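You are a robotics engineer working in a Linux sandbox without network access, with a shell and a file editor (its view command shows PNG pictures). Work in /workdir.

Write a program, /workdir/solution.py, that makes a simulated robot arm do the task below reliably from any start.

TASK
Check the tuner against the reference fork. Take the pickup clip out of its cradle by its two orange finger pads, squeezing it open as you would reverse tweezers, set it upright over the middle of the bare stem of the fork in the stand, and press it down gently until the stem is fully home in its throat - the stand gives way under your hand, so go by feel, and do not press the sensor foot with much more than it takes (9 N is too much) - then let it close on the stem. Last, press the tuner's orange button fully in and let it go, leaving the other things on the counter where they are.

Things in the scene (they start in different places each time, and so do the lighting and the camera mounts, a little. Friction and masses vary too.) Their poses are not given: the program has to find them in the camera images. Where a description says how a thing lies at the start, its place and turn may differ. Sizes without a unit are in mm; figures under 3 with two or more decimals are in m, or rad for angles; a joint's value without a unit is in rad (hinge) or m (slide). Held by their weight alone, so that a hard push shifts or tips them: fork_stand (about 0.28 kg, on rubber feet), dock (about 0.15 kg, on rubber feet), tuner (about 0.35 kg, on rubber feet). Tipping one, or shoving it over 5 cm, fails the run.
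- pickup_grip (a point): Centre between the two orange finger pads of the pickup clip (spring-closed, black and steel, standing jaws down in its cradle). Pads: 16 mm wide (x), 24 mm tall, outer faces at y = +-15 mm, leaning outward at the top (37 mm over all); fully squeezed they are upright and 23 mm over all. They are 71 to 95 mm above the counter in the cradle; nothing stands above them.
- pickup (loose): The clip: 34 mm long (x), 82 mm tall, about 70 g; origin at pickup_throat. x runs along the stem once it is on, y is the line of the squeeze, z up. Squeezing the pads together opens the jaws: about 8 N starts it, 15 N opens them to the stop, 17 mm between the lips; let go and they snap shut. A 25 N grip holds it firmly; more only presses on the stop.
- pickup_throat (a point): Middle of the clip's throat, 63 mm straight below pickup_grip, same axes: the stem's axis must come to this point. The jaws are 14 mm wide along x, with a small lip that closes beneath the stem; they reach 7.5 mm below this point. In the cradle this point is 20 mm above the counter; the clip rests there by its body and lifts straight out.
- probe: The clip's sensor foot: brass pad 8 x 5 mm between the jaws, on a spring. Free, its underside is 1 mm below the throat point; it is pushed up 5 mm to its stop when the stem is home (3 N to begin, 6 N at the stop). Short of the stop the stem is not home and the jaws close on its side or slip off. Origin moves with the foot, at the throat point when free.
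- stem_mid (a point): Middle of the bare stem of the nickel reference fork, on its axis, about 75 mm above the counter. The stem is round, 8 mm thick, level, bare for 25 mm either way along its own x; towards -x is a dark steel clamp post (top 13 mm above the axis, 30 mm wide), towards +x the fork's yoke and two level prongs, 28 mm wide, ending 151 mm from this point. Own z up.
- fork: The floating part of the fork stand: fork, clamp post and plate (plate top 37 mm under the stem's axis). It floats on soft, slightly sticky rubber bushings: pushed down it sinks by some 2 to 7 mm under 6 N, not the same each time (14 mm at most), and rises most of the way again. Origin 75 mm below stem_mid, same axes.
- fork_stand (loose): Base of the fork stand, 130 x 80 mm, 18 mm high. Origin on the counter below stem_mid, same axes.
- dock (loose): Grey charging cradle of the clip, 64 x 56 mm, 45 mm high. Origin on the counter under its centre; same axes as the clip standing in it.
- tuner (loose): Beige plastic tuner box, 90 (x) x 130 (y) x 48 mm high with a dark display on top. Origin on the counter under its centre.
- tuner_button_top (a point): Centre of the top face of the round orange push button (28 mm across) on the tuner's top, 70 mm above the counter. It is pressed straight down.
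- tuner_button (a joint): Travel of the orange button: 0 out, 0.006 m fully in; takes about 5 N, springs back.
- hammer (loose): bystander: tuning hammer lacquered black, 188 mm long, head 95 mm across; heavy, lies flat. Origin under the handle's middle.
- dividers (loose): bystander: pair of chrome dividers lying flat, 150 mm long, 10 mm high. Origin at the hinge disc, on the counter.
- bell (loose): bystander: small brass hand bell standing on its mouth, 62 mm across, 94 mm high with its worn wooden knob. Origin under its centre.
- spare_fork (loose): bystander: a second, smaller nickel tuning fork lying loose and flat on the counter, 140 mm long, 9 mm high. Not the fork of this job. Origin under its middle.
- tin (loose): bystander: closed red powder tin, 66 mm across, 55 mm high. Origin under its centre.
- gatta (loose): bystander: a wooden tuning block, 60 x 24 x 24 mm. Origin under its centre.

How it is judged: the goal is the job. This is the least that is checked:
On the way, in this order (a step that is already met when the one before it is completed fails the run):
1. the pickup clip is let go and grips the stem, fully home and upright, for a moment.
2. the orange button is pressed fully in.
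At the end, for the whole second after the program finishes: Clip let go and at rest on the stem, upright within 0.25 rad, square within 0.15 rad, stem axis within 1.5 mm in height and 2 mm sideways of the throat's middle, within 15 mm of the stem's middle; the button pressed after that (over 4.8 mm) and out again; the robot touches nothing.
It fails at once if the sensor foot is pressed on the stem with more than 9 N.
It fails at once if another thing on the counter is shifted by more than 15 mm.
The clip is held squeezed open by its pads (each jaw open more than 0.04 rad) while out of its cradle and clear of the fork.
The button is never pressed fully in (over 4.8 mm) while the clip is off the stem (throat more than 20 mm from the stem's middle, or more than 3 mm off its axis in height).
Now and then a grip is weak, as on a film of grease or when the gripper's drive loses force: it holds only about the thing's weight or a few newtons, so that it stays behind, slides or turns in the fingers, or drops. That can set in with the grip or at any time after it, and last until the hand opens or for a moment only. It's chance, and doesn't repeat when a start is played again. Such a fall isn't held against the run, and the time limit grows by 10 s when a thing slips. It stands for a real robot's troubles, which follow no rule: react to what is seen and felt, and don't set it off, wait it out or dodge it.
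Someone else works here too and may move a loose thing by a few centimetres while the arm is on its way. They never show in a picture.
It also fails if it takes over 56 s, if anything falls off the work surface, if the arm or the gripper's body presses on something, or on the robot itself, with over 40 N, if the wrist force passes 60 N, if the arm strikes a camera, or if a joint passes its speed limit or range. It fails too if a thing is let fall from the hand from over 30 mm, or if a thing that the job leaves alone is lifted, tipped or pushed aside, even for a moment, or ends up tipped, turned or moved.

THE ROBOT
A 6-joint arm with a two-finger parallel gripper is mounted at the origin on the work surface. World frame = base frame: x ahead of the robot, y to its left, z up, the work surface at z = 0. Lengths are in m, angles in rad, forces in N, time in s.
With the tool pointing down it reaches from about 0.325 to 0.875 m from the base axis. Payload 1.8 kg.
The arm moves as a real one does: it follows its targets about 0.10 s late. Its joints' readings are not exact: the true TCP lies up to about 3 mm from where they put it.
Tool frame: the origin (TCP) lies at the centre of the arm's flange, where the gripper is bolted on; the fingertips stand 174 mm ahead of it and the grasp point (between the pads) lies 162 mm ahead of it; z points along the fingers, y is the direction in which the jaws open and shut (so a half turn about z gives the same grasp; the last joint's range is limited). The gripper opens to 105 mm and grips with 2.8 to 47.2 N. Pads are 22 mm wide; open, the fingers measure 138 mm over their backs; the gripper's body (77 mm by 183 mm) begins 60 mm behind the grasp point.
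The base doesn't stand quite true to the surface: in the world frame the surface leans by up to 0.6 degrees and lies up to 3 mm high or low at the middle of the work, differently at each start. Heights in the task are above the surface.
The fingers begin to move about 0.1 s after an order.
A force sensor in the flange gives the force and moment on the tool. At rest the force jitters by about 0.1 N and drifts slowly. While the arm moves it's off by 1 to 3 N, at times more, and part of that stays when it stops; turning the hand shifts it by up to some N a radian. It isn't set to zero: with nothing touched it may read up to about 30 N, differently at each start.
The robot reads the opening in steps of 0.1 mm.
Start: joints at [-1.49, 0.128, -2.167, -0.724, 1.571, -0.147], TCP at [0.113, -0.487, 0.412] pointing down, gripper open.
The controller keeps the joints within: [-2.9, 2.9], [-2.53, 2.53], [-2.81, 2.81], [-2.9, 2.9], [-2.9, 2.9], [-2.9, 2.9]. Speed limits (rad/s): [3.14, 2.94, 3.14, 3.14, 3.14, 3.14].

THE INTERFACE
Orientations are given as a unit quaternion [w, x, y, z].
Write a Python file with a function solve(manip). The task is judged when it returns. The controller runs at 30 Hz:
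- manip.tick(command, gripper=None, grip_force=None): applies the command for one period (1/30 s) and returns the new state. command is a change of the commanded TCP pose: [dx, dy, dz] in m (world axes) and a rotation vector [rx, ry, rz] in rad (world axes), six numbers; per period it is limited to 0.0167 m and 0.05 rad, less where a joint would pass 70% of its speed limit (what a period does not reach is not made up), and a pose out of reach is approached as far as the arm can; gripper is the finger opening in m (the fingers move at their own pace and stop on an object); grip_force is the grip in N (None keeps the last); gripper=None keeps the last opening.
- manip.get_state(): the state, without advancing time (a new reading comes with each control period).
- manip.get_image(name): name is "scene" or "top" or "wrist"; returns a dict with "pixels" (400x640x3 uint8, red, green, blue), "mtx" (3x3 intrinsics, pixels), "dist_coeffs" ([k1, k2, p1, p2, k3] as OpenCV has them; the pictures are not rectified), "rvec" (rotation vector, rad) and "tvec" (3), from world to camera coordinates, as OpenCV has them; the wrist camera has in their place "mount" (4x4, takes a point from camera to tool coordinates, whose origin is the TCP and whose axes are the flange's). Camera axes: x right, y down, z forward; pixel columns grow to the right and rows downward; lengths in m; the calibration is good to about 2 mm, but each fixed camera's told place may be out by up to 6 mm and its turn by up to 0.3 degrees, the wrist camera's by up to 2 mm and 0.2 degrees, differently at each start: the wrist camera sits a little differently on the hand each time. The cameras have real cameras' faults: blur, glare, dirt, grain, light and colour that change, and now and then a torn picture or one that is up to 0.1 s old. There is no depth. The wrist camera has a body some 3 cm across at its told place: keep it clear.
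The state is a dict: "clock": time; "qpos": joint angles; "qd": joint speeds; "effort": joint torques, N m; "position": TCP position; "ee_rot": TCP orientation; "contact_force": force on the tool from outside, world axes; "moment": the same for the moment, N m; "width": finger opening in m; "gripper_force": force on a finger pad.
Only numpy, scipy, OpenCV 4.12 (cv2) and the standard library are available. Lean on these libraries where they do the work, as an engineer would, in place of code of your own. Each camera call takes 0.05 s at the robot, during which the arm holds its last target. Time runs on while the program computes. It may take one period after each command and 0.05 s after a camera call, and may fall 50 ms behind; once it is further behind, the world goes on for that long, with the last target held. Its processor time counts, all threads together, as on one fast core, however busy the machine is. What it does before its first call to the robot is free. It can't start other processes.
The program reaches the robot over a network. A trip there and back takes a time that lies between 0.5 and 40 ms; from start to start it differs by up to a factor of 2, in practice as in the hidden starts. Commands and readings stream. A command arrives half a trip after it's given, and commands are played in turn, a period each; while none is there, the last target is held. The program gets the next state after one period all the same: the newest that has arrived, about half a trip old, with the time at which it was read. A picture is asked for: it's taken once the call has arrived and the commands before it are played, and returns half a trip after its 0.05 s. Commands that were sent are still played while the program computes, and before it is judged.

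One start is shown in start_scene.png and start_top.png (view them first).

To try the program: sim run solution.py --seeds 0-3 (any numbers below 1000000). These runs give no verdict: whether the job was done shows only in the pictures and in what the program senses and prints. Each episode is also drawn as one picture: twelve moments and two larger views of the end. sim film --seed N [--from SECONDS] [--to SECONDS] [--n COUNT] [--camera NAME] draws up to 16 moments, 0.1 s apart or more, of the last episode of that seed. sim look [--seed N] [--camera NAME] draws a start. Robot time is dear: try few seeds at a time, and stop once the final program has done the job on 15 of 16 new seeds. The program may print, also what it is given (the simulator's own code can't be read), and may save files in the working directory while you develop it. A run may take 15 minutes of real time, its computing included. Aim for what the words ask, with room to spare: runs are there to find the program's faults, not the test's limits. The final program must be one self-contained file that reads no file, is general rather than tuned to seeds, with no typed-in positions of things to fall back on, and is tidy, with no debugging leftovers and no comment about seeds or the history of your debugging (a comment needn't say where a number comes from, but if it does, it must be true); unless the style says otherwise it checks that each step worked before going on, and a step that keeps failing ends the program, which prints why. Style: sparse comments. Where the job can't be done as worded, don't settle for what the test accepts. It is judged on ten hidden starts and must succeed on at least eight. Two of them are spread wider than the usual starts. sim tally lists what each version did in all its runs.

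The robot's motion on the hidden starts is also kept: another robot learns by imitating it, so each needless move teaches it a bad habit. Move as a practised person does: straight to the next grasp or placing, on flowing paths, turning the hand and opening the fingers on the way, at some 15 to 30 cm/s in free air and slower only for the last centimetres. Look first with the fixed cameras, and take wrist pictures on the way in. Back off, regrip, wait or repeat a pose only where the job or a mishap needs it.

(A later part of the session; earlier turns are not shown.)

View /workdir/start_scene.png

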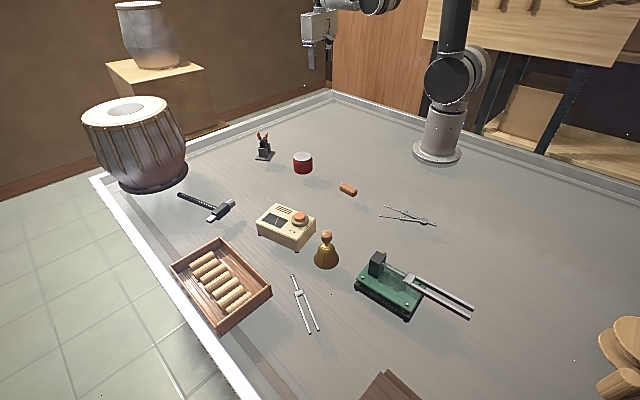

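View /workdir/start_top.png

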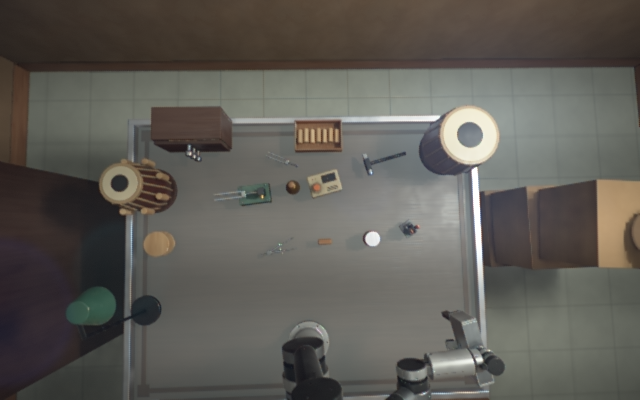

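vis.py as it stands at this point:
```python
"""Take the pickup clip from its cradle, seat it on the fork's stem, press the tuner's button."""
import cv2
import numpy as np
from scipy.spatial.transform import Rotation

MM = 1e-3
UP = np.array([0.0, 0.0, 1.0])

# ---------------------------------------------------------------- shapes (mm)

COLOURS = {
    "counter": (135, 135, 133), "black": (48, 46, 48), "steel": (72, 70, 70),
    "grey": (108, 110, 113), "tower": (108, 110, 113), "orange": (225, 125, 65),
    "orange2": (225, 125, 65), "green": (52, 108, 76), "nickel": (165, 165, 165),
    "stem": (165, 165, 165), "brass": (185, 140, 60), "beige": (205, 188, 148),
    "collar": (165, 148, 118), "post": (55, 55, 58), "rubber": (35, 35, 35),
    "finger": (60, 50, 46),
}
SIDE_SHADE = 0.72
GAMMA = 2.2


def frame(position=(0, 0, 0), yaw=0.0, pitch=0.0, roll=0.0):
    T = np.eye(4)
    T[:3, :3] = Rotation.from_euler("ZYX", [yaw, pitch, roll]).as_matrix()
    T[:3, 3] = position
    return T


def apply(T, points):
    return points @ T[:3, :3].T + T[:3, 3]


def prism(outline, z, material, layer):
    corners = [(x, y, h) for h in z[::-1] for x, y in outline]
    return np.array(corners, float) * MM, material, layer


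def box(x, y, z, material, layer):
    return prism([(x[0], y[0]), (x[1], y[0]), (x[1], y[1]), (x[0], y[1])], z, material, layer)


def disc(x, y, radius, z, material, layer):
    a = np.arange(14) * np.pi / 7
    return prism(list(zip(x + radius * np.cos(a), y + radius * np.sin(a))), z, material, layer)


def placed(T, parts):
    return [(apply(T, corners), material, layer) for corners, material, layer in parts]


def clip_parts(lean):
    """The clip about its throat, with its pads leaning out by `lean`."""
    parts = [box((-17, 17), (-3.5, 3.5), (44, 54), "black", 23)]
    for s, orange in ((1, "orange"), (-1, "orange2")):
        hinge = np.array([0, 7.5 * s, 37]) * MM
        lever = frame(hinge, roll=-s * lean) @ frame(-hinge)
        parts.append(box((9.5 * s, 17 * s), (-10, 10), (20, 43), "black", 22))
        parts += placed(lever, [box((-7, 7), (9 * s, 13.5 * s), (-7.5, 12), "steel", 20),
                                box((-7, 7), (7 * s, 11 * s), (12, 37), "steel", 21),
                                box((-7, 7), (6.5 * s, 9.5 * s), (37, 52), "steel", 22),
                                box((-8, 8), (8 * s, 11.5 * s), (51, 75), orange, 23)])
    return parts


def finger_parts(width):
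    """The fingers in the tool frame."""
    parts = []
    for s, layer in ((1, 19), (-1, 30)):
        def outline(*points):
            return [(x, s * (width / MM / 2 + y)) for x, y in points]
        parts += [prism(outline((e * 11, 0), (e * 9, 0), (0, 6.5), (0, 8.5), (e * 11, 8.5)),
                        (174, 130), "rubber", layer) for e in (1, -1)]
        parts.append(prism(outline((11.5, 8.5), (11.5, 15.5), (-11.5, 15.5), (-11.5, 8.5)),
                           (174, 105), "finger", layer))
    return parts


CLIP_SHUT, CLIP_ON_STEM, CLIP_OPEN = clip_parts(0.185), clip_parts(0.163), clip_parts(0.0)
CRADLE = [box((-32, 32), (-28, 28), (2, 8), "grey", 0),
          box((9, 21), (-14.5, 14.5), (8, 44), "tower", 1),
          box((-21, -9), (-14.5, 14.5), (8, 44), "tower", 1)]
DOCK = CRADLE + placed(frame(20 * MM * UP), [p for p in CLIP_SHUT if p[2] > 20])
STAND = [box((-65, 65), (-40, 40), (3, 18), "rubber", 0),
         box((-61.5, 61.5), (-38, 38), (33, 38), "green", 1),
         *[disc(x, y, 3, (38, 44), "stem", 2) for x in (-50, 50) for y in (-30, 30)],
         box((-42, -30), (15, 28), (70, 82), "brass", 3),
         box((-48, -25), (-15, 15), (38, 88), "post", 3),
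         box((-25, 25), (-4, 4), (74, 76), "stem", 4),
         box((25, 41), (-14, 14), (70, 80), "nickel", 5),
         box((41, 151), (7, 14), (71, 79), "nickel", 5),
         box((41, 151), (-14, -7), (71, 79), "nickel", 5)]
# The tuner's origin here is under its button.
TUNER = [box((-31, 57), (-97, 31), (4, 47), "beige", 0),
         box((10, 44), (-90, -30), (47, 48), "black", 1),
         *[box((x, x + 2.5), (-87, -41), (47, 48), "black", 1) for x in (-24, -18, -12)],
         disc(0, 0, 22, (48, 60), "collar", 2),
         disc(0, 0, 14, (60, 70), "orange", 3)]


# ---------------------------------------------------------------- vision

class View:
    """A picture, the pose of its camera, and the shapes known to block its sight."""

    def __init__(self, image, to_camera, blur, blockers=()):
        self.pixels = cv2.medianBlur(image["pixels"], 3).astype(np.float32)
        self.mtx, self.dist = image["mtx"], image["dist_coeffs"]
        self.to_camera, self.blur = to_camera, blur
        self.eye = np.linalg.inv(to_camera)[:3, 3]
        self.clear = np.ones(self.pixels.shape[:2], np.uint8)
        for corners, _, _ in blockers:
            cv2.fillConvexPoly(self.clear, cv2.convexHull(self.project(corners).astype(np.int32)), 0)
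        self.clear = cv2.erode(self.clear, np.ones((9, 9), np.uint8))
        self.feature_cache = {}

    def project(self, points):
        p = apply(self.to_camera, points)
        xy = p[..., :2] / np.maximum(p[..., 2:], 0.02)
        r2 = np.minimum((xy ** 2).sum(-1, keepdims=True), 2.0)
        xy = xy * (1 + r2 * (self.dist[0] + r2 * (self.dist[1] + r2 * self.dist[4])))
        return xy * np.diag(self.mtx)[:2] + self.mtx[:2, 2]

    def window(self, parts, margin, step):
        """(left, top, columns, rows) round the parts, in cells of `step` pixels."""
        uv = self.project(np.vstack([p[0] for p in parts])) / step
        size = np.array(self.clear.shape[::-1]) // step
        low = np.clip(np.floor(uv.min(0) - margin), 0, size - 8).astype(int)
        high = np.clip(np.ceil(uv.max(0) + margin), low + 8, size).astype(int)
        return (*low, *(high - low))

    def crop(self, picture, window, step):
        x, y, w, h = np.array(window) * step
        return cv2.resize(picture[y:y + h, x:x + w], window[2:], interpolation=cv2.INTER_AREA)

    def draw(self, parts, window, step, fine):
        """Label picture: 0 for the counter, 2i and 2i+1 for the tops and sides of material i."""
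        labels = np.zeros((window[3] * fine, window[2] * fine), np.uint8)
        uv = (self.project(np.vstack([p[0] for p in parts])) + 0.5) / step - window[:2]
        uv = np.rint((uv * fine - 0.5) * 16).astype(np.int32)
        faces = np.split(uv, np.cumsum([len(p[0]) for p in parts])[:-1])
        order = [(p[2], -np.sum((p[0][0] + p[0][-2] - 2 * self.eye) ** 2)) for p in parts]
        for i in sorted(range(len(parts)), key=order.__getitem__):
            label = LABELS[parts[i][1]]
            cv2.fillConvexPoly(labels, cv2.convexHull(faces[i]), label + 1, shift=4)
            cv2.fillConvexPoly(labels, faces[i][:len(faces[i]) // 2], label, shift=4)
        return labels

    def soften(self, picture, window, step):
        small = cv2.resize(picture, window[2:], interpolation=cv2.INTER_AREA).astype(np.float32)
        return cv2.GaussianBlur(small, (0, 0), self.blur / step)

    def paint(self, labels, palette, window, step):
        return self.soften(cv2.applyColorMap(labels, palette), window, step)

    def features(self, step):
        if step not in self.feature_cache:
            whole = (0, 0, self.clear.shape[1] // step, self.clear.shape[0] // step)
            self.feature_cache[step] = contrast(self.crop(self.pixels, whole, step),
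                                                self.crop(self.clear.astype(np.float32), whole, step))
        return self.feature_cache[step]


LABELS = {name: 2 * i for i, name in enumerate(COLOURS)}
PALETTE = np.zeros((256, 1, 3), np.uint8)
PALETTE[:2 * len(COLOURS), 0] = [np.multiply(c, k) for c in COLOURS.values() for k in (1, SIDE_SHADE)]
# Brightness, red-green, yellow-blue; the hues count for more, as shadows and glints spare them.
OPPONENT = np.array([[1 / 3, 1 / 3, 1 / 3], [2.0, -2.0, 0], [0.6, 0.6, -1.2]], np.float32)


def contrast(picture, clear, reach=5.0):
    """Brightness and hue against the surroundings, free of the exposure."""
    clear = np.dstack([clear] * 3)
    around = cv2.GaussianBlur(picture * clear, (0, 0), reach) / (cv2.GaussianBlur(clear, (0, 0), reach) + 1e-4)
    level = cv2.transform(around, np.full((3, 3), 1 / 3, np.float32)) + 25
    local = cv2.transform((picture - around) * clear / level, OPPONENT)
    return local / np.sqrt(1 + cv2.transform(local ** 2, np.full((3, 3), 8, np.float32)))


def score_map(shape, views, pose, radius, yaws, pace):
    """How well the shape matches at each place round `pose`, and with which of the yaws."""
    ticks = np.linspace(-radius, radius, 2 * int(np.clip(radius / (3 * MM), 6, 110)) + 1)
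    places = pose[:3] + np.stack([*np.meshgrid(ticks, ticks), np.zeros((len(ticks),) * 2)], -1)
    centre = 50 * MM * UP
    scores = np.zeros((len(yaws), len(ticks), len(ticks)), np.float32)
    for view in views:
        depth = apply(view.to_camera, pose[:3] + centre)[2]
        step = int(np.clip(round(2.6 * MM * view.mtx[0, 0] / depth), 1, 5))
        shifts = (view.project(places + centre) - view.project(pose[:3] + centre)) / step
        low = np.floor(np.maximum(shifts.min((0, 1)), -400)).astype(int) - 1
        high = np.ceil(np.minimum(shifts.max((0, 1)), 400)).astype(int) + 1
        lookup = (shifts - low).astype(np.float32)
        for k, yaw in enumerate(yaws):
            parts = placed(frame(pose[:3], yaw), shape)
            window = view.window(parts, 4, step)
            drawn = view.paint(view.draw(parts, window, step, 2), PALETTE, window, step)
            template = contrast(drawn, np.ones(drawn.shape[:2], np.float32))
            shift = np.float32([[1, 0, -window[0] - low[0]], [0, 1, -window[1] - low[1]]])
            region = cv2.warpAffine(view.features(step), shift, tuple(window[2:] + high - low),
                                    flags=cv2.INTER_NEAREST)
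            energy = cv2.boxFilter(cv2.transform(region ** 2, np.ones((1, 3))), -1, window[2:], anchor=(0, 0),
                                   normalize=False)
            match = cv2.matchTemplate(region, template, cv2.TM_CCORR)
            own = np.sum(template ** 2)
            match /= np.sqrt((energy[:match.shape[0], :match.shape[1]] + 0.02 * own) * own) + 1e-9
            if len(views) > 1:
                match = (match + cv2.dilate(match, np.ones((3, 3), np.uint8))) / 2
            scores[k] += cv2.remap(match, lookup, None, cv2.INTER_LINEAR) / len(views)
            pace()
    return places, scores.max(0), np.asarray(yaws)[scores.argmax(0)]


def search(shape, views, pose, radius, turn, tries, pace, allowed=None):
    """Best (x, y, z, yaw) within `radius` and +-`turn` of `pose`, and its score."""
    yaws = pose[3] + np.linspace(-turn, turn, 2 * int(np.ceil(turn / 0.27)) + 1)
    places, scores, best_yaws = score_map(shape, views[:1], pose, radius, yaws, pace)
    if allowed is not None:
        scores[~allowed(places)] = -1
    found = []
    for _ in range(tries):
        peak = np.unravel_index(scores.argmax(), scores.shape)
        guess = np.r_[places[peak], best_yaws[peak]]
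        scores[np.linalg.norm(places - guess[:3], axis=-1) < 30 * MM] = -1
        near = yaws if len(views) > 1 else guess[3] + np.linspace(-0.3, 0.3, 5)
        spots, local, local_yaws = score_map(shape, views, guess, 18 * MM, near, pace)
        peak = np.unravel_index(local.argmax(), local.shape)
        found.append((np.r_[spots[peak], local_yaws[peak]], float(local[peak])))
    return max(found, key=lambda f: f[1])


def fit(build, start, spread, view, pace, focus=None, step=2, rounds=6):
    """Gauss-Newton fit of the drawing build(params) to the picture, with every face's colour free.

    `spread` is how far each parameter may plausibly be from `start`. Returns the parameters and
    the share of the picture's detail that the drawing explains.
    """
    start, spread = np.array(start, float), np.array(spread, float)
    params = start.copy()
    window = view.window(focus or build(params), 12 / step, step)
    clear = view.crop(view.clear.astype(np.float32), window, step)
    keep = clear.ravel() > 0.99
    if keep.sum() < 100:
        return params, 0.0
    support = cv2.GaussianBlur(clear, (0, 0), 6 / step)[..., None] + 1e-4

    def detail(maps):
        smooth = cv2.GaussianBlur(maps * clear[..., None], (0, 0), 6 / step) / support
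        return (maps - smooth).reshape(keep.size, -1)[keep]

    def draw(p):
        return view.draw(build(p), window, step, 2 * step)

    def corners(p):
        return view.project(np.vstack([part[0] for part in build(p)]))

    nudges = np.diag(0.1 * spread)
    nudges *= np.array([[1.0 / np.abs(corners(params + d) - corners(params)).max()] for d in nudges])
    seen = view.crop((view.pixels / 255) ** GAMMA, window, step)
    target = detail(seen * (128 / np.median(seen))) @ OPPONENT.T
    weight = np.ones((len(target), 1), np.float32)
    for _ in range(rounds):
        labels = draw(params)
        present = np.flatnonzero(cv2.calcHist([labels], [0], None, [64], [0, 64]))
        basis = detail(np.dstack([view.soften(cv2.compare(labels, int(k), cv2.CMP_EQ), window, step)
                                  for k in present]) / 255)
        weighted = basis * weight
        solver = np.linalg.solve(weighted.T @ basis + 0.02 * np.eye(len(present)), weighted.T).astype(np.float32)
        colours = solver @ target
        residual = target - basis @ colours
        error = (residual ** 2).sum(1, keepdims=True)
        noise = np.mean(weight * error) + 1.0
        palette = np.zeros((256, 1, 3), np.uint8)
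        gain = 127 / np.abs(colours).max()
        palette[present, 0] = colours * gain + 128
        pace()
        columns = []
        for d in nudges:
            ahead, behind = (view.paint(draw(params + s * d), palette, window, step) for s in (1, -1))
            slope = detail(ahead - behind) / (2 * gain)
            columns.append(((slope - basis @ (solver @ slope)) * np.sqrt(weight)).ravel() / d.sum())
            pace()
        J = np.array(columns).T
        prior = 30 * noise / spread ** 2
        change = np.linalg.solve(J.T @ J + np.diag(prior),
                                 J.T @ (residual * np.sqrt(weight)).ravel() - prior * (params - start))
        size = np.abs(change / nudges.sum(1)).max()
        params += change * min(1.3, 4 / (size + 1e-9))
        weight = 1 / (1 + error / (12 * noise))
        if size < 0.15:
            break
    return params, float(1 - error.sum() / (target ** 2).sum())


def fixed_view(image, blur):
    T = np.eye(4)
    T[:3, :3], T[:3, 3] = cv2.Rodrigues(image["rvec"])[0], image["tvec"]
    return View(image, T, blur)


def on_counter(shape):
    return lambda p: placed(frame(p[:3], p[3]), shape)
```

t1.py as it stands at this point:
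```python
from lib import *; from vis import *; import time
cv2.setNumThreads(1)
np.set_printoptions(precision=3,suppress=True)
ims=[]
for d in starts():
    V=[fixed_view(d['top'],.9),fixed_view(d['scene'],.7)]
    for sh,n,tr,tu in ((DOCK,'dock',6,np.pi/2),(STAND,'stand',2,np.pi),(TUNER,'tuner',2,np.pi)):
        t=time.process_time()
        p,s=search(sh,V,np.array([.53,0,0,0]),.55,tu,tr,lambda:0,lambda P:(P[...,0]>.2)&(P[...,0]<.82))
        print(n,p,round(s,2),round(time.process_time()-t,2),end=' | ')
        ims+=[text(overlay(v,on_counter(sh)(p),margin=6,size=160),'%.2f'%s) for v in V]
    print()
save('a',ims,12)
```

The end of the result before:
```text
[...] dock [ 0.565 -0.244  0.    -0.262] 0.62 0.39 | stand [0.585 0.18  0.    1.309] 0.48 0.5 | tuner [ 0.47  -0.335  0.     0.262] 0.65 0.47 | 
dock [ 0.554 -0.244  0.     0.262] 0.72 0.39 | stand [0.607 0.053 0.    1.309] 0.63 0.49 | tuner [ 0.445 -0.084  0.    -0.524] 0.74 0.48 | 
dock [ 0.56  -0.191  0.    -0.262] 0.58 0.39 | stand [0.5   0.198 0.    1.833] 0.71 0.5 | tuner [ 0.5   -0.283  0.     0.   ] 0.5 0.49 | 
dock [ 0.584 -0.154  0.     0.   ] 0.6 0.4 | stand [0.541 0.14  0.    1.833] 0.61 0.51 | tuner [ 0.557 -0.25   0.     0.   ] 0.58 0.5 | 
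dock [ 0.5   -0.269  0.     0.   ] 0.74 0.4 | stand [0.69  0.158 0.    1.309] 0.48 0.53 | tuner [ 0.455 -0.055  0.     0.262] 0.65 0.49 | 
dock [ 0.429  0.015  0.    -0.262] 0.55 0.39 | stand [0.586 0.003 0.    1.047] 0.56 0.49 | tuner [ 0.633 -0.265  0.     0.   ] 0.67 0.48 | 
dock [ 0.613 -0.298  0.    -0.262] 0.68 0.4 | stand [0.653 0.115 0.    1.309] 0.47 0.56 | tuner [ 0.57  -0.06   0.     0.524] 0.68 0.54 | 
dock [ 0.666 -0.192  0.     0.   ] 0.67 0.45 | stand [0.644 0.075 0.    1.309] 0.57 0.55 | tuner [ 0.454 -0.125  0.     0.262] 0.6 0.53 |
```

```bash
cd /workdir; sed -i "s/^GAMMA = .*/GAMMA = 2.2/" vis.py; cat > ctl.py <<'E'


# ---------------------------------------------------------------- arm

DT = 1 / 30
TOOL_IN_HAND = frame(0.162 * UP, roll=np.pi)    # the hand frame sits at the grasp point, z up
HAND_IN_TOOL = np.linalg.inv(TOOL_IN_HAND)


class Failed(Exception):
    """The job cannot go on."""


class Slipped(Exception):
    """The clip is no longer held as it should be."""


def wrap(angle, period=2 * np.pi):
    return (angle + period / 2) % period - period / 2


def ease(u):
    u = min(max(u, 0.0), 1.0)
    return u ** 3 * (10 - 15 * u + 6 * u * u)


class Arm:
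    """Streams the hand's (x, y, z, yaw, pitch) as a sum of overlapping minimum-jerk strokes."""

    def __init__(self, manip):
        self.manip = manip
        self.states = [manip.get_state()]
        self.sent = self.tool()
        hand = self.hand()
        self.goal = np.r_[hand[:3, 3], np.arctan2(hand[1, 0], hand[0, 0]), 0.0]
        self.strokes = []
        self.sink = self.sinking = 0.0
        self.opening = self.grip = None
        self.guard = None
        self.ticked = time.process_time()

    @property
    def width(self):
        return self.states[-1]["width"]

    def tool(self):
        state = self.states[-1]
        T = frame(state["position"])
        T[:3, :3] = Rotation.from_quat(state["ee_rot"], scalar_first=True).as_matrix()
        return T

    def hand(self):
        return self.tool() @ HAND_IN_TOOL

    def lift_force(self, count, skip=0):
        recent = self.states[-count - skip:len(self.states) - skip]
        return float(np.mean([s["contact_force"][2] for s in recent]))

    def remaining(self):
        return sum((s["change"] * (1 - ease(s["age"] / s["span"])) for s in self.strokes), np.zeros(5))

    def time_left(self):
        return max((s["span"] - s["age"] for s in self.strokes), default=0.0)

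    def move(self, x=None, y=None, z=None, yaw=None, pitch=None, span=0.4, speed=0.2, delay=0.0):
        """Starts a stroke on top of those under way and returns its duration."""
        goal = np.array([g if v is None else v for v, g in zip((x, y, z, yaw, pitch), self.goal)])
        change = goal - self.goal
        span = max(span, np.linalg.norm(change[:3]) / speed, np.linalg.norm(change[3:]) / 0.7)
        self.strokes.append({"change": change, "span": span, "age": -delay})
        self.goal = goal
        return span

    def halt(self):
        """Eases to a stop, dropping what is left of the strokes."""
        speed = sum((s["change"] * (ease((s["age"] + DT) / s["span"]) - ease(s["age"] / s["span"])) / DT
                     for s in self.strokes), np.zeros(5))
        span = 0.6
        change = speed * span / 1.875
        self.goal = self.goal - self.remaining() + change / 2
        self.strokes = [{"change": change, "span": span, "age": span / 2}]
        self.sink = 0.0

    def tick(self):
        for stroke in self.strokes:
            stroke["age"] += DT
        self.strokes = [s for s in self.strokes if s["age"] < s["span"]]
        self.sinking += np.clip(self.sink - self.sinking, -0.2 * DT, 0.1 * DT)
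        self.goal[2] -= self.sinking * DT
        now = self.goal - self.remaining()
        tool = frame(now[:3], now[3], now[4]) @ TOOL_IN_HAND
        shift = tool[:3, 3] - self.sent[:3, 3]
        turn = Rotation.from_matrix(tool[:3, :3] @ self.sent[:3, :3].T).as_rotvec()
        shift *= min(1.0, 0.015 / (np.linalg.norm(shift) + 1e-12))
        turn *= min(1.0, 0.048 / (np.linalg.norm(turn) + 1e-12))
        self.sent[:3, 3] += shift
        self.sent[:3, :3] = Rotation.from_rotvec(turn).as_matrix() @ self.sent[:3, :3]
        self.states.append(self.manip.tick(np.r_[shift, turn], gripper=self.opening, grip_force=self.grip))
        self.ticked = time.process_time()
        if self.guard:
            self.guard()

    def pace(self):
        """Keeps the commands flowing during a long computation."""
        if time.process_time() - self.ticked > 0.018:
            self.tick()

    def wait(self, seconds):
        for _ in range(round(seconds / DT)):
            self.tick()

    def finish(self, early=0.0):
        while self.time_left() > early:
            self.tick()

    def picture(self, name):
        image = self.manip.get_image(name)
        self.states.append(self.manip.get_state())
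        self.ticked = time.process_time()
        return image


# ---------------------------------------------------------------- the job

GRIP_ABOVE_THROAT = 0.063
GRIP_IN_CRADLE = 0.083
STEM_HEIGHT = 0.075
BUTTON_HEIGHT = 0.070
TIPS_BELOW_GRASP = 0.012
CARRY_HEIGHT = 0.19
OPEN_WIDTH = 0.062
GRIP_FORCE = 30.0
SEAT_FORCE = 6.8
BUTTON_FORCE = 8.0
SHAPES = {"cradle": DOCK, "stand": STAND, "tuner": TUNER}


def in_reach(places):
    return (places[..., 0] > 0.15) & (places[..., 0] < 0.82)


def wrist_allows(position, yaw):
    return abs(wrap(np.arctan2(position[1], position[0])) - 0.15 - yaw) < 2.65


class Job:
    def __init__(self, manip):
        self.arm = Arm(manip)
        self.poses = {}
        self.held = np.zeros(4)     # the clip's grip point in the hand frame, and its pitch
        self.mount = None

    # ---- looking

    def fixed_views(self):
        return [fixed_view(self.arm.picture("top"), 0.9), fixed_view(self.arm.picture("scene"), 0.7)]

    def survey(self, name, views=None):
        """Finds a thing anywhere on the counter with the fixed cameras."""
        turn, tries = (np.pi / 2, 6) if name == "cradle" else (np.pi, 3)
        for _ in range(3):
            pose, score = search(SHAPES[name], views or self.fixed_views(), np.array([0.53, 0, 0, 0]), 0.55,
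                                 turn, tries, self.arm.pace, in_reach)
            if score > 0.36:
                self.poses[name] = pose
                return
            views = None
        raise Failed(f"the {name} is not to be seen")

    def calibrate_wrist(self):
        """Corrects the wrist camera's told place by where it sees the fingers."""
        width = self.arm.width
        tips = [box((-11, 11), (s * width / MM / 2, s * (width / MM / 2 + 14)), (174, 150), "rubber", 0)
                for s in (1, -1)]
        fingers = finger_parts(width)
        for _ in range(3):
            image = self.arm.picture("wrist")
            view = View(image, np.linalg.inv(image["mount"]), 1.8)
            offset, share = fit(lambda p: placed(frame(p), fingers), np.zeros(3), [2 * MM, 2 * MM, MM],
                                view, self.arm.pace, tips, rounds=8)
            if share > 0.4 and np.linalg.norm(offset) < 4 * MM:
                self.mount = frame(-offset) @ image["mount"]
                return
        self.mount = image["mount"]

    def wrist_view(self, image, tool, blockers):
        body = box((-38, 38), (-92, 92), (102, 101), "finger", 0)
        return View(image, np.linalg.inv(tool @ self.mount), 1.8, placed(tool, [body] + blockers))

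    def held_clip(self, held):
        return placed(frame(held[:3], pitch=held[3]) @ frame(-GRIP_ABOVE_THROAT * UP), CLIP_OPEN)

    def look(self, name, wide, carrying=False):
        """Updates a thing's pose from a wrist picture; returns how far it was out, None if unseen."""
        image, tool = self.arm.picture("wrist"), self.arm.tool()
        fingers = finger_parts(self.arm.width)
        clip = placed(HAND_IN_TOOL, self.held_clip(self.held)) if carrying else []
        view = self.wrist_view(image, tool, fingers + clip)
        shape, before = SHAPES[name], self.poses[name]
        radius, turn, tries = (0.07, 0.5, 3) if wide else (0.012, 0.0, 0)
        pose, score = search(shape, [view], before, radius, turn, tries, self.arm.pace)
        if score < 0.4 and not wide:
            pose, score = search(shape, [view], before, 0.07, 0.5, 3, self.arm.pace)
        pose, share = fit(on_counter(shape), np.r_[pose[:2], 0, pose[3]], [0.01, 0.01, 0.002, 0.2], view,
                          self.arm.pace, step=2 if name == "cradle" else 3)
        if score < 0.35 or share < 0.25:
            return None
        self.poses[name] = pose
        if carrying:
            self.measure_grip(image, tool, fingers)
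        return np.linalg.norm(pose[:2] - before[:2]) + 0.03 * abs(pose[3] - before[3])

    def measure_grip(self, image, tool, fingers):
        hand = tool @ HAND_IN_TOOL
        backdrop = on_counter(STAND)(self.poses["stand"]) + placed(tool, fingers)
        held, share = fit(lambda p: backdrop + placed(hand, self.held_clip(p)), self.held,
                          [3 * MM, MM, 3 * MM, 0.1], self.wrist_view(image, tool, []), self.arm.pace,
                          placed(hand, self.held_clip(self.held)))
        self.held = held

    def approach(self, name, aim, hover, carrying=False):
        """Flies to `hover` above the hand pose aim() and corrects it by the wrist pictures on the way in."""
        arm = self.arm

        def steer(span, height):
            x, y, z, yaw, pitch = aim()
            arm.move(x, y, z + height, yaw, pitch, span=span)

        while np.linalg.norm(arm.remaining()[:2]) > 0.025:
            arm.tick()
        self.look(name, True, False if not carrying else True)
        steer(0.6, hover)
        for attempt in range(6):
            arm.finish()
            arm.wait(0.1)
            error = self.look(name, False, carrying)
            if error is None and attempt % 2:
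                self.survey(name)
            if error is not None and error < 0.005:
                steer(0.4, hover)
                return
            steer(0.5, hover)
        raise Failed(f"the wrist camera cannot make out the {name}")

    # ---- the clip

    def grasp_pose(self):
        x, y, z, yaw = self.poses["cradle"]
        return np.array([x, y, z + GRIP_IN_CRADLE, yaw, 0.0])

    def seat_pose(self):
        """The hand pose that puts the upright clip's throat on the middle of the stem."""
        x, y, z, yaw = self.poses["stand"]
        yaw = next(a for a in (wrap(yaw), wrap(yaw + np.pi)) if wrist_allows((x, y), a))
        pitch = -self.held[3] if abs(self.held[3]) > 0.1 else 0.0
        throat = apply(frame(self.held[:3], pitch=self.held[3]), -GRIP_ABOVE_THROAT * UP)
        return np.r_[[x, y, z + STEM_HEIGHT] - apply(frame(yaw=yaw, pitch=pitch), throat), yaw, pitch]

    def check_grip(self):
        if not 0.0205 < self.arm.width < 0.0255:
            self.arm.guard = None
            raise Slipped(f"the fingers stand {self.arm.width / MM:.1f} mm apart")

    def pick(self):
        arm = self.arm
        self.approach("cradle", self.grasp_pose, 0.04)
        arm.move(z=self.grasp_pose()[2], span=0.8)
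        arm.finish()
        arm.opening, arm.grip = 0.0, GRIP_FORCE
        arm.wait(0.55)
        self.held = np.array([0, 0, -2 * MM, 0])
        arm.guard = self.check_grip

    def carry(self):
        arm = self.arm
        rise = arm.move(z=CARRY_HEIGHT, span=1.1)
        x, y, _, yaw, _ = self.seat_pose()
        arm.move(x, y, yaw=yaw, span=1.0, speed=0.17, delay=0.48 * rise)
        self.approach("stand", self.seat_pose, 0.03, carrying=True)

    def press(self, force, speed_at, floor):
        """Sinks until the force is felt; returns the (height, force) pairs on the way."""
        arm = self.arm
        arm.sink = speed_at(0.0)
        arm.wait(0.4)
        zero, trace = arm.lift_force(8), []
        while True:
            felt = arm.lift_force(3) - zero
            trace.append((arm.hand()[2, 3], felt))
            if felt > force or trace[-1][0] < floor:
                break
            if max(f for _, f in trace[-10:]) < 0.7 and len(trace) > 10:
                zero += 0.25 * (arm.lift_force(6, 8) - zero)
            arm.sink = speed_at(felt)
            arm.tick()
        arm.sink = 0.0
        return np.array(trace)

    def seat(self):
        arm = self.arm
        trace = self.press(SEAT_FORCE, lambda f: np.clip(1.7 * (7.4 - f), 1.5, 11) * MM, self.seat_pose()[2] - 0.022)
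        if trace[-1, 1] < SEAT_FORCE:
            raise Slipped("no force builds up on the stem")
        arm.wait(0.1)
        arm.guard = None
        arm.opening = OPEN_WIDTH
        arm.wait(0.4)

    # ---- the button

    def button_pose(self):
        x, y, z, _ = self.poses["tuner"]
        return np.array([x, y, z + BUTTON_HEIGHT + TIPS_BELOW_GRASP, self.arm.goal[3], 0.0])

    def push_button(self):
        arm = self.arm
        arm.picture("wrist")
        rise = arm.move(z=CARRY_HEIGHT, span=0.7)
        x, y, z, yaw, _ = self.button_pose()
        span = arm.move(x, y, yaw=yaw, pitch=0.0, span=1.0, speed=0.17, delay=0.55 * rise)
        arm.move(z=z + 0.05, span=0.6 * span, delay=0.55 * rise + 0.45 * span)
        arm.wait(0.55 * rise + 0.3 * span)
        arm.opening = 0.0
        self.approach("tuner", self.button_pose, 0.02)
        trace = self.press(BUTTON_FORCE, lambda f: (0.022 if f < 1.2 else 0.008), self.button_pose()[2] - 0.02)
        arm.wait(0.15)
        arm.move(z=arm.goal[2] + 0.045, span=0.7)
        arm.finish()

    def run(self):
        arm = self.arm
        self.calibrate_wrist()
        views = self.fixed_views()
        self.survey("cradle", views)
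        x, y, z, yaw, _ = self.grasp_pose()
        arm.move(x, y, z + 0.085, yaw, speed=0.17)
        arm.opening = OPEN_WIDTH
        self.survey("stand", views)
        self.survey("tuner", views)
        self.pick()
        self.carry()
        self.seat()
        self.push_button()


def solve(manip):
    cv2.setNumThreads(1)
    try:
        Job(manip).run()
    except (Failed, Slipped) as reason:
        print("Stopped:", reason)
E
python3 - <<'E'
s=open('vis.py').read()
s=s.replace("import cv2\n","import time\n\nimport cv2\n")
a=s.index("    yaws = pose[3] + np.linspace(-turn"); b=s.index("def fit(")
s=s[:a]+'''    yaws = pose[3] + np.linspace(-turn, turn, 2 * int(np.ceil(turn / 0.27)) + 1)
    guesses = [pose] if len(views) == 1 else []
    if tries:
        places, scores, best_yaws = score_map(shape, views[:1], pose, radius, yaws, pace)
        if allowed is not None:
            scores[~allowed(places)] = -1
    for _ in range(tries):
        peak = np.unravel_index(scores.argmax(), scores.shape)
        guesses.append(np.r_[places[peak], best_yaws[peak]])
        scores[np.linalg.norm(places - places[peak], axis=-1) < 30 * MM] = -1
    found = []
    for guess in guesses:
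        near = yaws if len(views) > 1 else guess[3] + np.linspace(-0.24, 0.24, 5)
        spots, local, local_yaws = score_map(shape, views, guess, 18 * MM, near, pace)
        peak = np.unravel_index(local.argmax(), local.shape)
        found.append((np.r_[spots[peak], local_yaws[peak]], float(local[peak])))
    return max(found, key=lambda f: f[1])


'''+s[b:]
open('solution.py','w').write(s+open('ctl.py').read())
E
rm vis.py ctl.py; sed -i 's/from vis import/from solution import/' t1.py t2.py
cat > dev.py <<'E'
import numpy as np, pickle, os, time, traceback
S={'__name__':'sol'}; exec(compile(open('/workdir/solution.py').read(),'solution.py','exec'),S)
np.set_printoptions(precision=1,suppress=True,linewidth=200)
class Tap:
    def __init__(s,m): s.m=m; s.log=[]; s.pics=[]; s.ev=[]
    def get_state(s): return s.m.get_state()
    def tick(s,c,gripper=None,grip_force=None):
        r=s.m.tick(c,gripper=gripper,grip_force=grip_force); s.log.append((np.array(c),r)); return r
    def get_image(s,n):
        im=s.m.get_image(n); s.pics.append(dict(im,name=n,s=s.m.get_state())); return im
def solve(m):
    T=Tap(m); now=lambda:m.get_state()['clock']
    f0,s0=S['fit'],S['search']
    def fit(build,start,spread,view,*a,**k):
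        p,q=f0(build,start,spread,view,*a,**k); print('  %.2f fit'%now(),p*1e3,'%.2f'%q); T.ev.append((len(T.pics)-1,view.to_camera,build(p),k.get('focus') or (a[1] if len(a)>1 else None),p,q)); return p,q
    def search(*a,**k):
        p,q=s0(*a,**k); print('  %.2f search'%now(),p*1e3,'%.2f'%q); return p,q
    S['fit'],S['search']=fit,search
    J=S['Job']; p0=J.press; traces=[]
    def press(self,*a,**k):
        t0=now(); tr=p0(self,*a,**k); traces.append((t0,now(),tr)); c=np.flatnonzero(tr[:,1]<1.0)
        H=self.arm.hand()
        print('  press %.2f-%.2f start %.1f touch %.1f end %.1f F %.1f lat'%(t0,now(),tr[0,0]*1e3,tr[c[-1] if len(c) else 0,0]*1e3,tr[-1,0]*1e3,tr[-1,1]),(H[:2,:2].T@((H[:3,3]-.063*H[:3,2])[:2]-self.arm.goal[:2]))*1e3,'w %.1f'%(self.arm.width*1e3)); return tr
    J.press=press
    try: S['solve'](T)
    except Exception: traceback.print_exc(); print(traceback.format_exc())
    key='%d_%d'%(time.time()%1e6,os.getpid()); print('KEY',key)
    pickle.dump((T.log,T.pics,T.ev,traces),open('d/run_%s.pkl'%key,'wb'))
E
cat > go.sh <<'E'
sim run ${2:-dev.py} --seeds $1 | tee last.txt
python3 - <<'P'
import re,os
for m in re.finditer(r'seed (\d+): ran.*?KEY (\S+)',open('last.txt').read(),re.S): os.rename('d/run_%s.pkl'%m[2],'d/s%s.pkl'%m[1])
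P
E
bash go.sh 0-3
```

```text
seed 0: ran (30.36 s, 0.07 s of it while the program computed)
  peaks (forces smoothed over 0.04 s; joint_speed as a share of its limit): {'wrist_N': 14.11, 'joint_speed': 0.22}
  printed:
      0.17 fit [-0.4  0.8 -0.9] 0.65
      1.16 search [ 437.  -224.     0.   523.6] 0.61
      2.29 search [ 521.   175.     0.  1047.2] 0.47
      3.36 search [ 652.  -138.     0.  -785.4] 0.60
      3.52 search [ 443.1 -217.9    0.   523.6] 0.82
      3.58 fit [ 443.3 -216.7    2.6  539.7] 0.75
      4.38 search [ 443.3 -219.7    2.6  419.7] 0.49
      4.47 fit [ 440.7 -221.4   -0.6  398.1] 0.50
      5.21 search [ 440.7 -221.4   -0.6  398.1] 0.53
      5.28 fit [ 439.2 -222.2    0.8  476.8] 0.56
      9.31 search [ 527.   190.     0.  1047.2] 0.73
      9.41 fit [ 525.2  188.2   -1.3 1015.7] 0.71
      9.51 fit [ -2.1   2.2   1.4 -41.7] 0.63
      10.30 search [ 525.2  176.2   -1.3 1015.7] 0.60
      10.43 fit [ 524.5  175.7    1.2 1014.9] 0.80
      10.53 fit [ -1.6   3.    2.9 -34.4] 0.65
      11.29 search [ 524.5  175.7    1.2 1014.9] 0.67
      11.43 fit [ 524.   175.2    0.5 1022.1] 0.80
      11.53 fit [ -1.8   3.    4.  -44.3] 0.61
      press 11.53-15.93 start 167.3 touch 147.2 end 135.6 F 6.8 lat [ 0.5 -0.5] w 22.5
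      18.65 search [ 655.  -141.     0.  -785.4] 0.22
      18.75 fit [ 653.7 -141.3   -1.6 -850.8] 0.45
      19.55 search [ 655.  -132.     0.  -905.4] 0.27
      19.65 search [ 655.  -135.     0.  -785.4] 0.27
      19.78 fit [ 652.6 -134.6   -2.  -845.2] 0.47
      20.51 search [ 655.  -132.     0.  -905.4] 0.27
      20.61 search [ 655.  -135.     0.  -785.4] 0.27
      20.74 fit [ 652.8 -134.4   -1.2 -849. ] 0.46
      22.09 search [ 648.  -139.     0.  -785.4] 0.36
      22.82 search [ 654.  -133.     0.  -905.4] 0.27
      22.93 search [ 654.1 -132.9    0.  -905.4] 0.29
      23.06 fit [ 653.  -134.7   -1.3 -853.1] 0.44
      23.79 search [ 654.  -133.     0.  -905.4] 0.28
      23.89 search [ 654.1 -132.9    0.  -905.4] 0.30
      24.02 fit [ 653.  -134.8   -1.7 -850.1] 0.44
      25.57 search [ 648.  -139.     0.  -785.4] 0.37
      26.30 search [ 654.  -133.     0.  -905.4] 0.30
      26.40 search [ 654.1 -132.9    0.  -905.4] 0.32
      26.57 fit [ 653.  -134.7   -1.4 -850. ] 0.44
      27.30 search [ 654.  -133.     0.  -905.4] 0.28
      27.43 search [ 654.1 -132.9    0.  -905.4] 0.30
      27.57 fit [ 653.  -134.8   -1.5 -849. ] 0.44
      29.02 search [ 648.  -139.     0.  -785.4] 0.37
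    Stopped: the wrist camera cannot make out the tuner
    KEY 216644_7556
seed 1: ran (24.3 s, 0.06 s of it while the program computed)
  peaks (forces smoothed over 0.04 s; joint_speed as a share of its limit): {'wrist_N': 15.38, 'joint_speed': 0.27}
  printed:
      0.17 fit [ 0.  -1.  -0.5] 0.65
      1.09 search [ 456. -274.    0.    0.] 0.66
      2.16 search [ 504.    66.     0.  2094.4] 0.62
      3.12 search [ 574.  -171.     0.   261.8] 0.60
      3.31 search [ 462.1 -277.     0.   120. ] 0.83
      3.38 fit [ 461.2 -276.8   -2.6   94.3] 0.81
      4.16 search [ 458.2 -279.8   -2.6  -25.7] 0.41
      4.26 fit [ 454.8 -279.    -1.5   78.9] 0.81
      4.97 search [ 457.8 -279.    -1.5   78.9] 0.55
      5.08 fit [ 454.3 -280.    -0.6   74.5] 0.74
      9.45 search [ 501.    72.1    0.  2094.4] 0.73
      9.55 fit [ 500.3   73.1   -0.9 2071.2] 0.69
      9.65 fit [-1.5  1.8 -1.4 -9.2] 0.71
      10.43 search [ 503.3   67.1   -0.9 2071.2] 0.57
      10.57 fit [ 500.4   67.6   -0.5 2037.2] 0.70
      10.67 fit [-0.9  2.4  0.  -8.3] 0.66
      11.42 search [ 500.4   67.6   -0.5 2037.2] 0.62
      11.48 fit [ 500.4   67.4   -0.4 2037.8] 0.71
      11.58 fit [ -0.6   2.5   1.6 -15.6] 0.66
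      press 11.58-16.22 start 166.2 touch 142.0 end 131.8 F 6.9 lat [ 0.2 -0.3] w 22.5
      18.48 search [ 549.7 -158.8    0.   761.8] 0.17
      18.57 fit [ 551.5 -160.3    0.1  783.6] 0.19
      19.36 search [ 574.  -171.     0.   141.8] 0.36
      19.46 search [ 574.  -174.     0.   141.8] 0.36
      19.59 fit [ 574.8 -175.5   -4.2  169.3] 0.61
      20.30 search [ 574.8 -175.5   -4.2  169.3] 0.36
      20.40 search [ 574.8 -175.5   -4.2  169.3] 0.36
      20.53 fit [ 575.1 -175.4   -3.2  168.8] 0.58
      press 20.53-22.13 start 95.5 touch 81.6 end 75.8 F 8.1 lat [-1.3 -0.9] w 0.4
    KEY 216630_7553
seed 2: ran (23.82 s, 0.06 s of it while the program computed)
  peaks (forces smoothed over 0.04 s; joint_speed as a share of its limit): {'wrist_N': 18.88, 'joint_speed': 0.21}; upsets: ['fork_stand was moved 19 mm at 9.1 s']
  printed:
      0.17 fit [-0.6  0.6 -0.4] 0.64
      1.12 search [ 425.  -428.     0.  -523.6] 0.71
      2.18 search [ 530.   203.     0.  1047.2] 0.50
      3.18 search [519.   16.    0.  261.8] 0.65
      3.34 search [ 428.  -431.     0.  -643.6] 0.80
      3.41 fit [ 425.7 -430.    -0.  -548.7] 0.68
      4.20 search [ 431.7 -433.    -0.  -668.7] 0.58
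      4.30 fit [ 426.3 -430.8   -2.  -585.3] 0.33
      9.57 search [ 545.2  200.     0.  1167.2] 0.67
      9.67 fit [ 544.   201.7    0.1 1124.5] 0.69
      9.77 fit [-2.   1.1 -2.  32.7] 0.63
      10.60 search [ 544.   192.7    0.1 1124.5] 0.57
      10.73 fit [ 543.   194.8    0.2 1092.8] 0.64
      10.83 fit [-2.4  1.5 -1.2  5.2] 0.71
      11.56 search [ 543.   194.8    0.2 1092.8] 0.64
      11.69 fit [ 542.8  194.5   -1.2 1098.1] 0.63
      11.79 fit [-2.6  1.8 -1.1 -0.3] 0.74
      press 11.79-16.23 start 171.0 touch 146.3 end 135.8 F 6.9 lat [ 0.1 -0.8] w 22.6
      18.21 search [516.    4.    0.  141.8] 0.24
      18.31 fit [517.    2.2  -1.5 146.2] 0.55
      19.11 search [519.   16.    0.  141.8] 0.41
      19.27 fit [519.4  12.5  -5.3 154.5] 0.65
      20.01 search [519.4  12.5  -5.3 154.5] 0.43
      20.18 fit [519.   12.2  -4.5 154.2] 0.64
      press 20.18-21.64 start 94.8 touch 82.1 end 76.2 F 8.3 lat [ 0.4 -0.8] w 0.4
    KEY 216629_7555
seed 3: ran (23.52 s, 0.07 s of it while the program computed)
  peaks (forces smoothed over 0.04 s; joint_speed as a share of its limit): {'wrist_N': 17.02, 'joint_speed': 0.28}; upsets: ['fork_stand was moved 25 mm at 8.7 s']
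  printed:
      0.17 fit [ 0.7  0.3 -1.1] 0.63
      1.12 search [ 525.  -361.     0.  -523.6] 0.73
      2.23 search [ 485.    93.     0.  1570.8] 0.63
      3.23 search [ 535.  -152.     0.   261.8] 0.72
      3.38 search [ 537.2 -354.9    0.  -653.6] 0.80
      3.45 fit [ 534.  -353.4   -6.4 -644.4] 0.84
      4.24 search [ 528.  -359.4   -6.4 -644.4] 0.43
      4.34 fit [ 529.5 -357.4    0.7 -630.4] 0.37
      5.08 search [ 529.5 -357.4    0.7 -630.4] 0.52
      5.11 fit [ 528.4 -357.3   -0.2 -633.1] 0.47
      9.74 search [ 466.8  126.5    0.  1700.8] 0.75
      9.88 fit [ 467.2  125.6    0.4 1678.4] 0.59
      9.97 fit [ -1.7   2.5   1.  -22.5] 0.72
      10.77 search [ 473.2  116.6    0.4 1678.4] 0.54
      10.90 fit [ 469.   118.3   -2.  1622.9] 0.74
      11.00 fit [-1.1  2.5  1.3  3.2] 0.71
      11.72 search [ 469.   118.3   -2.  1622.9] 0.64
      11.86 fit [ 469.1  118.3   -2.3 1624.3] 0.75
      11.96 fit [-0.5  2.6  2.1  1.2] 0.72
      press 11.96-16.26 start 162.2 touch 144.8 end 134.4 F 7.0 lat [ 0.3 -0.3] w 22.5
      18.72 search [ 532.  -155.     0.   141.8] 0.27
      18.78 fit [ 532.8 -156.5   -1.7  162.2] 0.43
      19.58 search [ 532.  -149.     0.   141.8] 0.40
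      19.68 search [ 535.  -149.     0.   261.8] 0.40
      19.82 fit [ 535.1 -151.1   -5.8  229.7] 0.59
      press 19.82-21.35 start 98.1 touch 80.2 end 73.6 F 8.6 lat [-0.9 -0.5] w 0.4
    KEY 216627_7558
seed 0 drawn, picture: /workdir/pics/film_20_0.png
seed 1 drawn, picture: /workdir/pics/film_20_1.png
seed 2 drawn, picture: /workdir/pics/film_20_2.png
seed 3 drawn, picture: /workdir/pics/film_20_3.png
4 run
```

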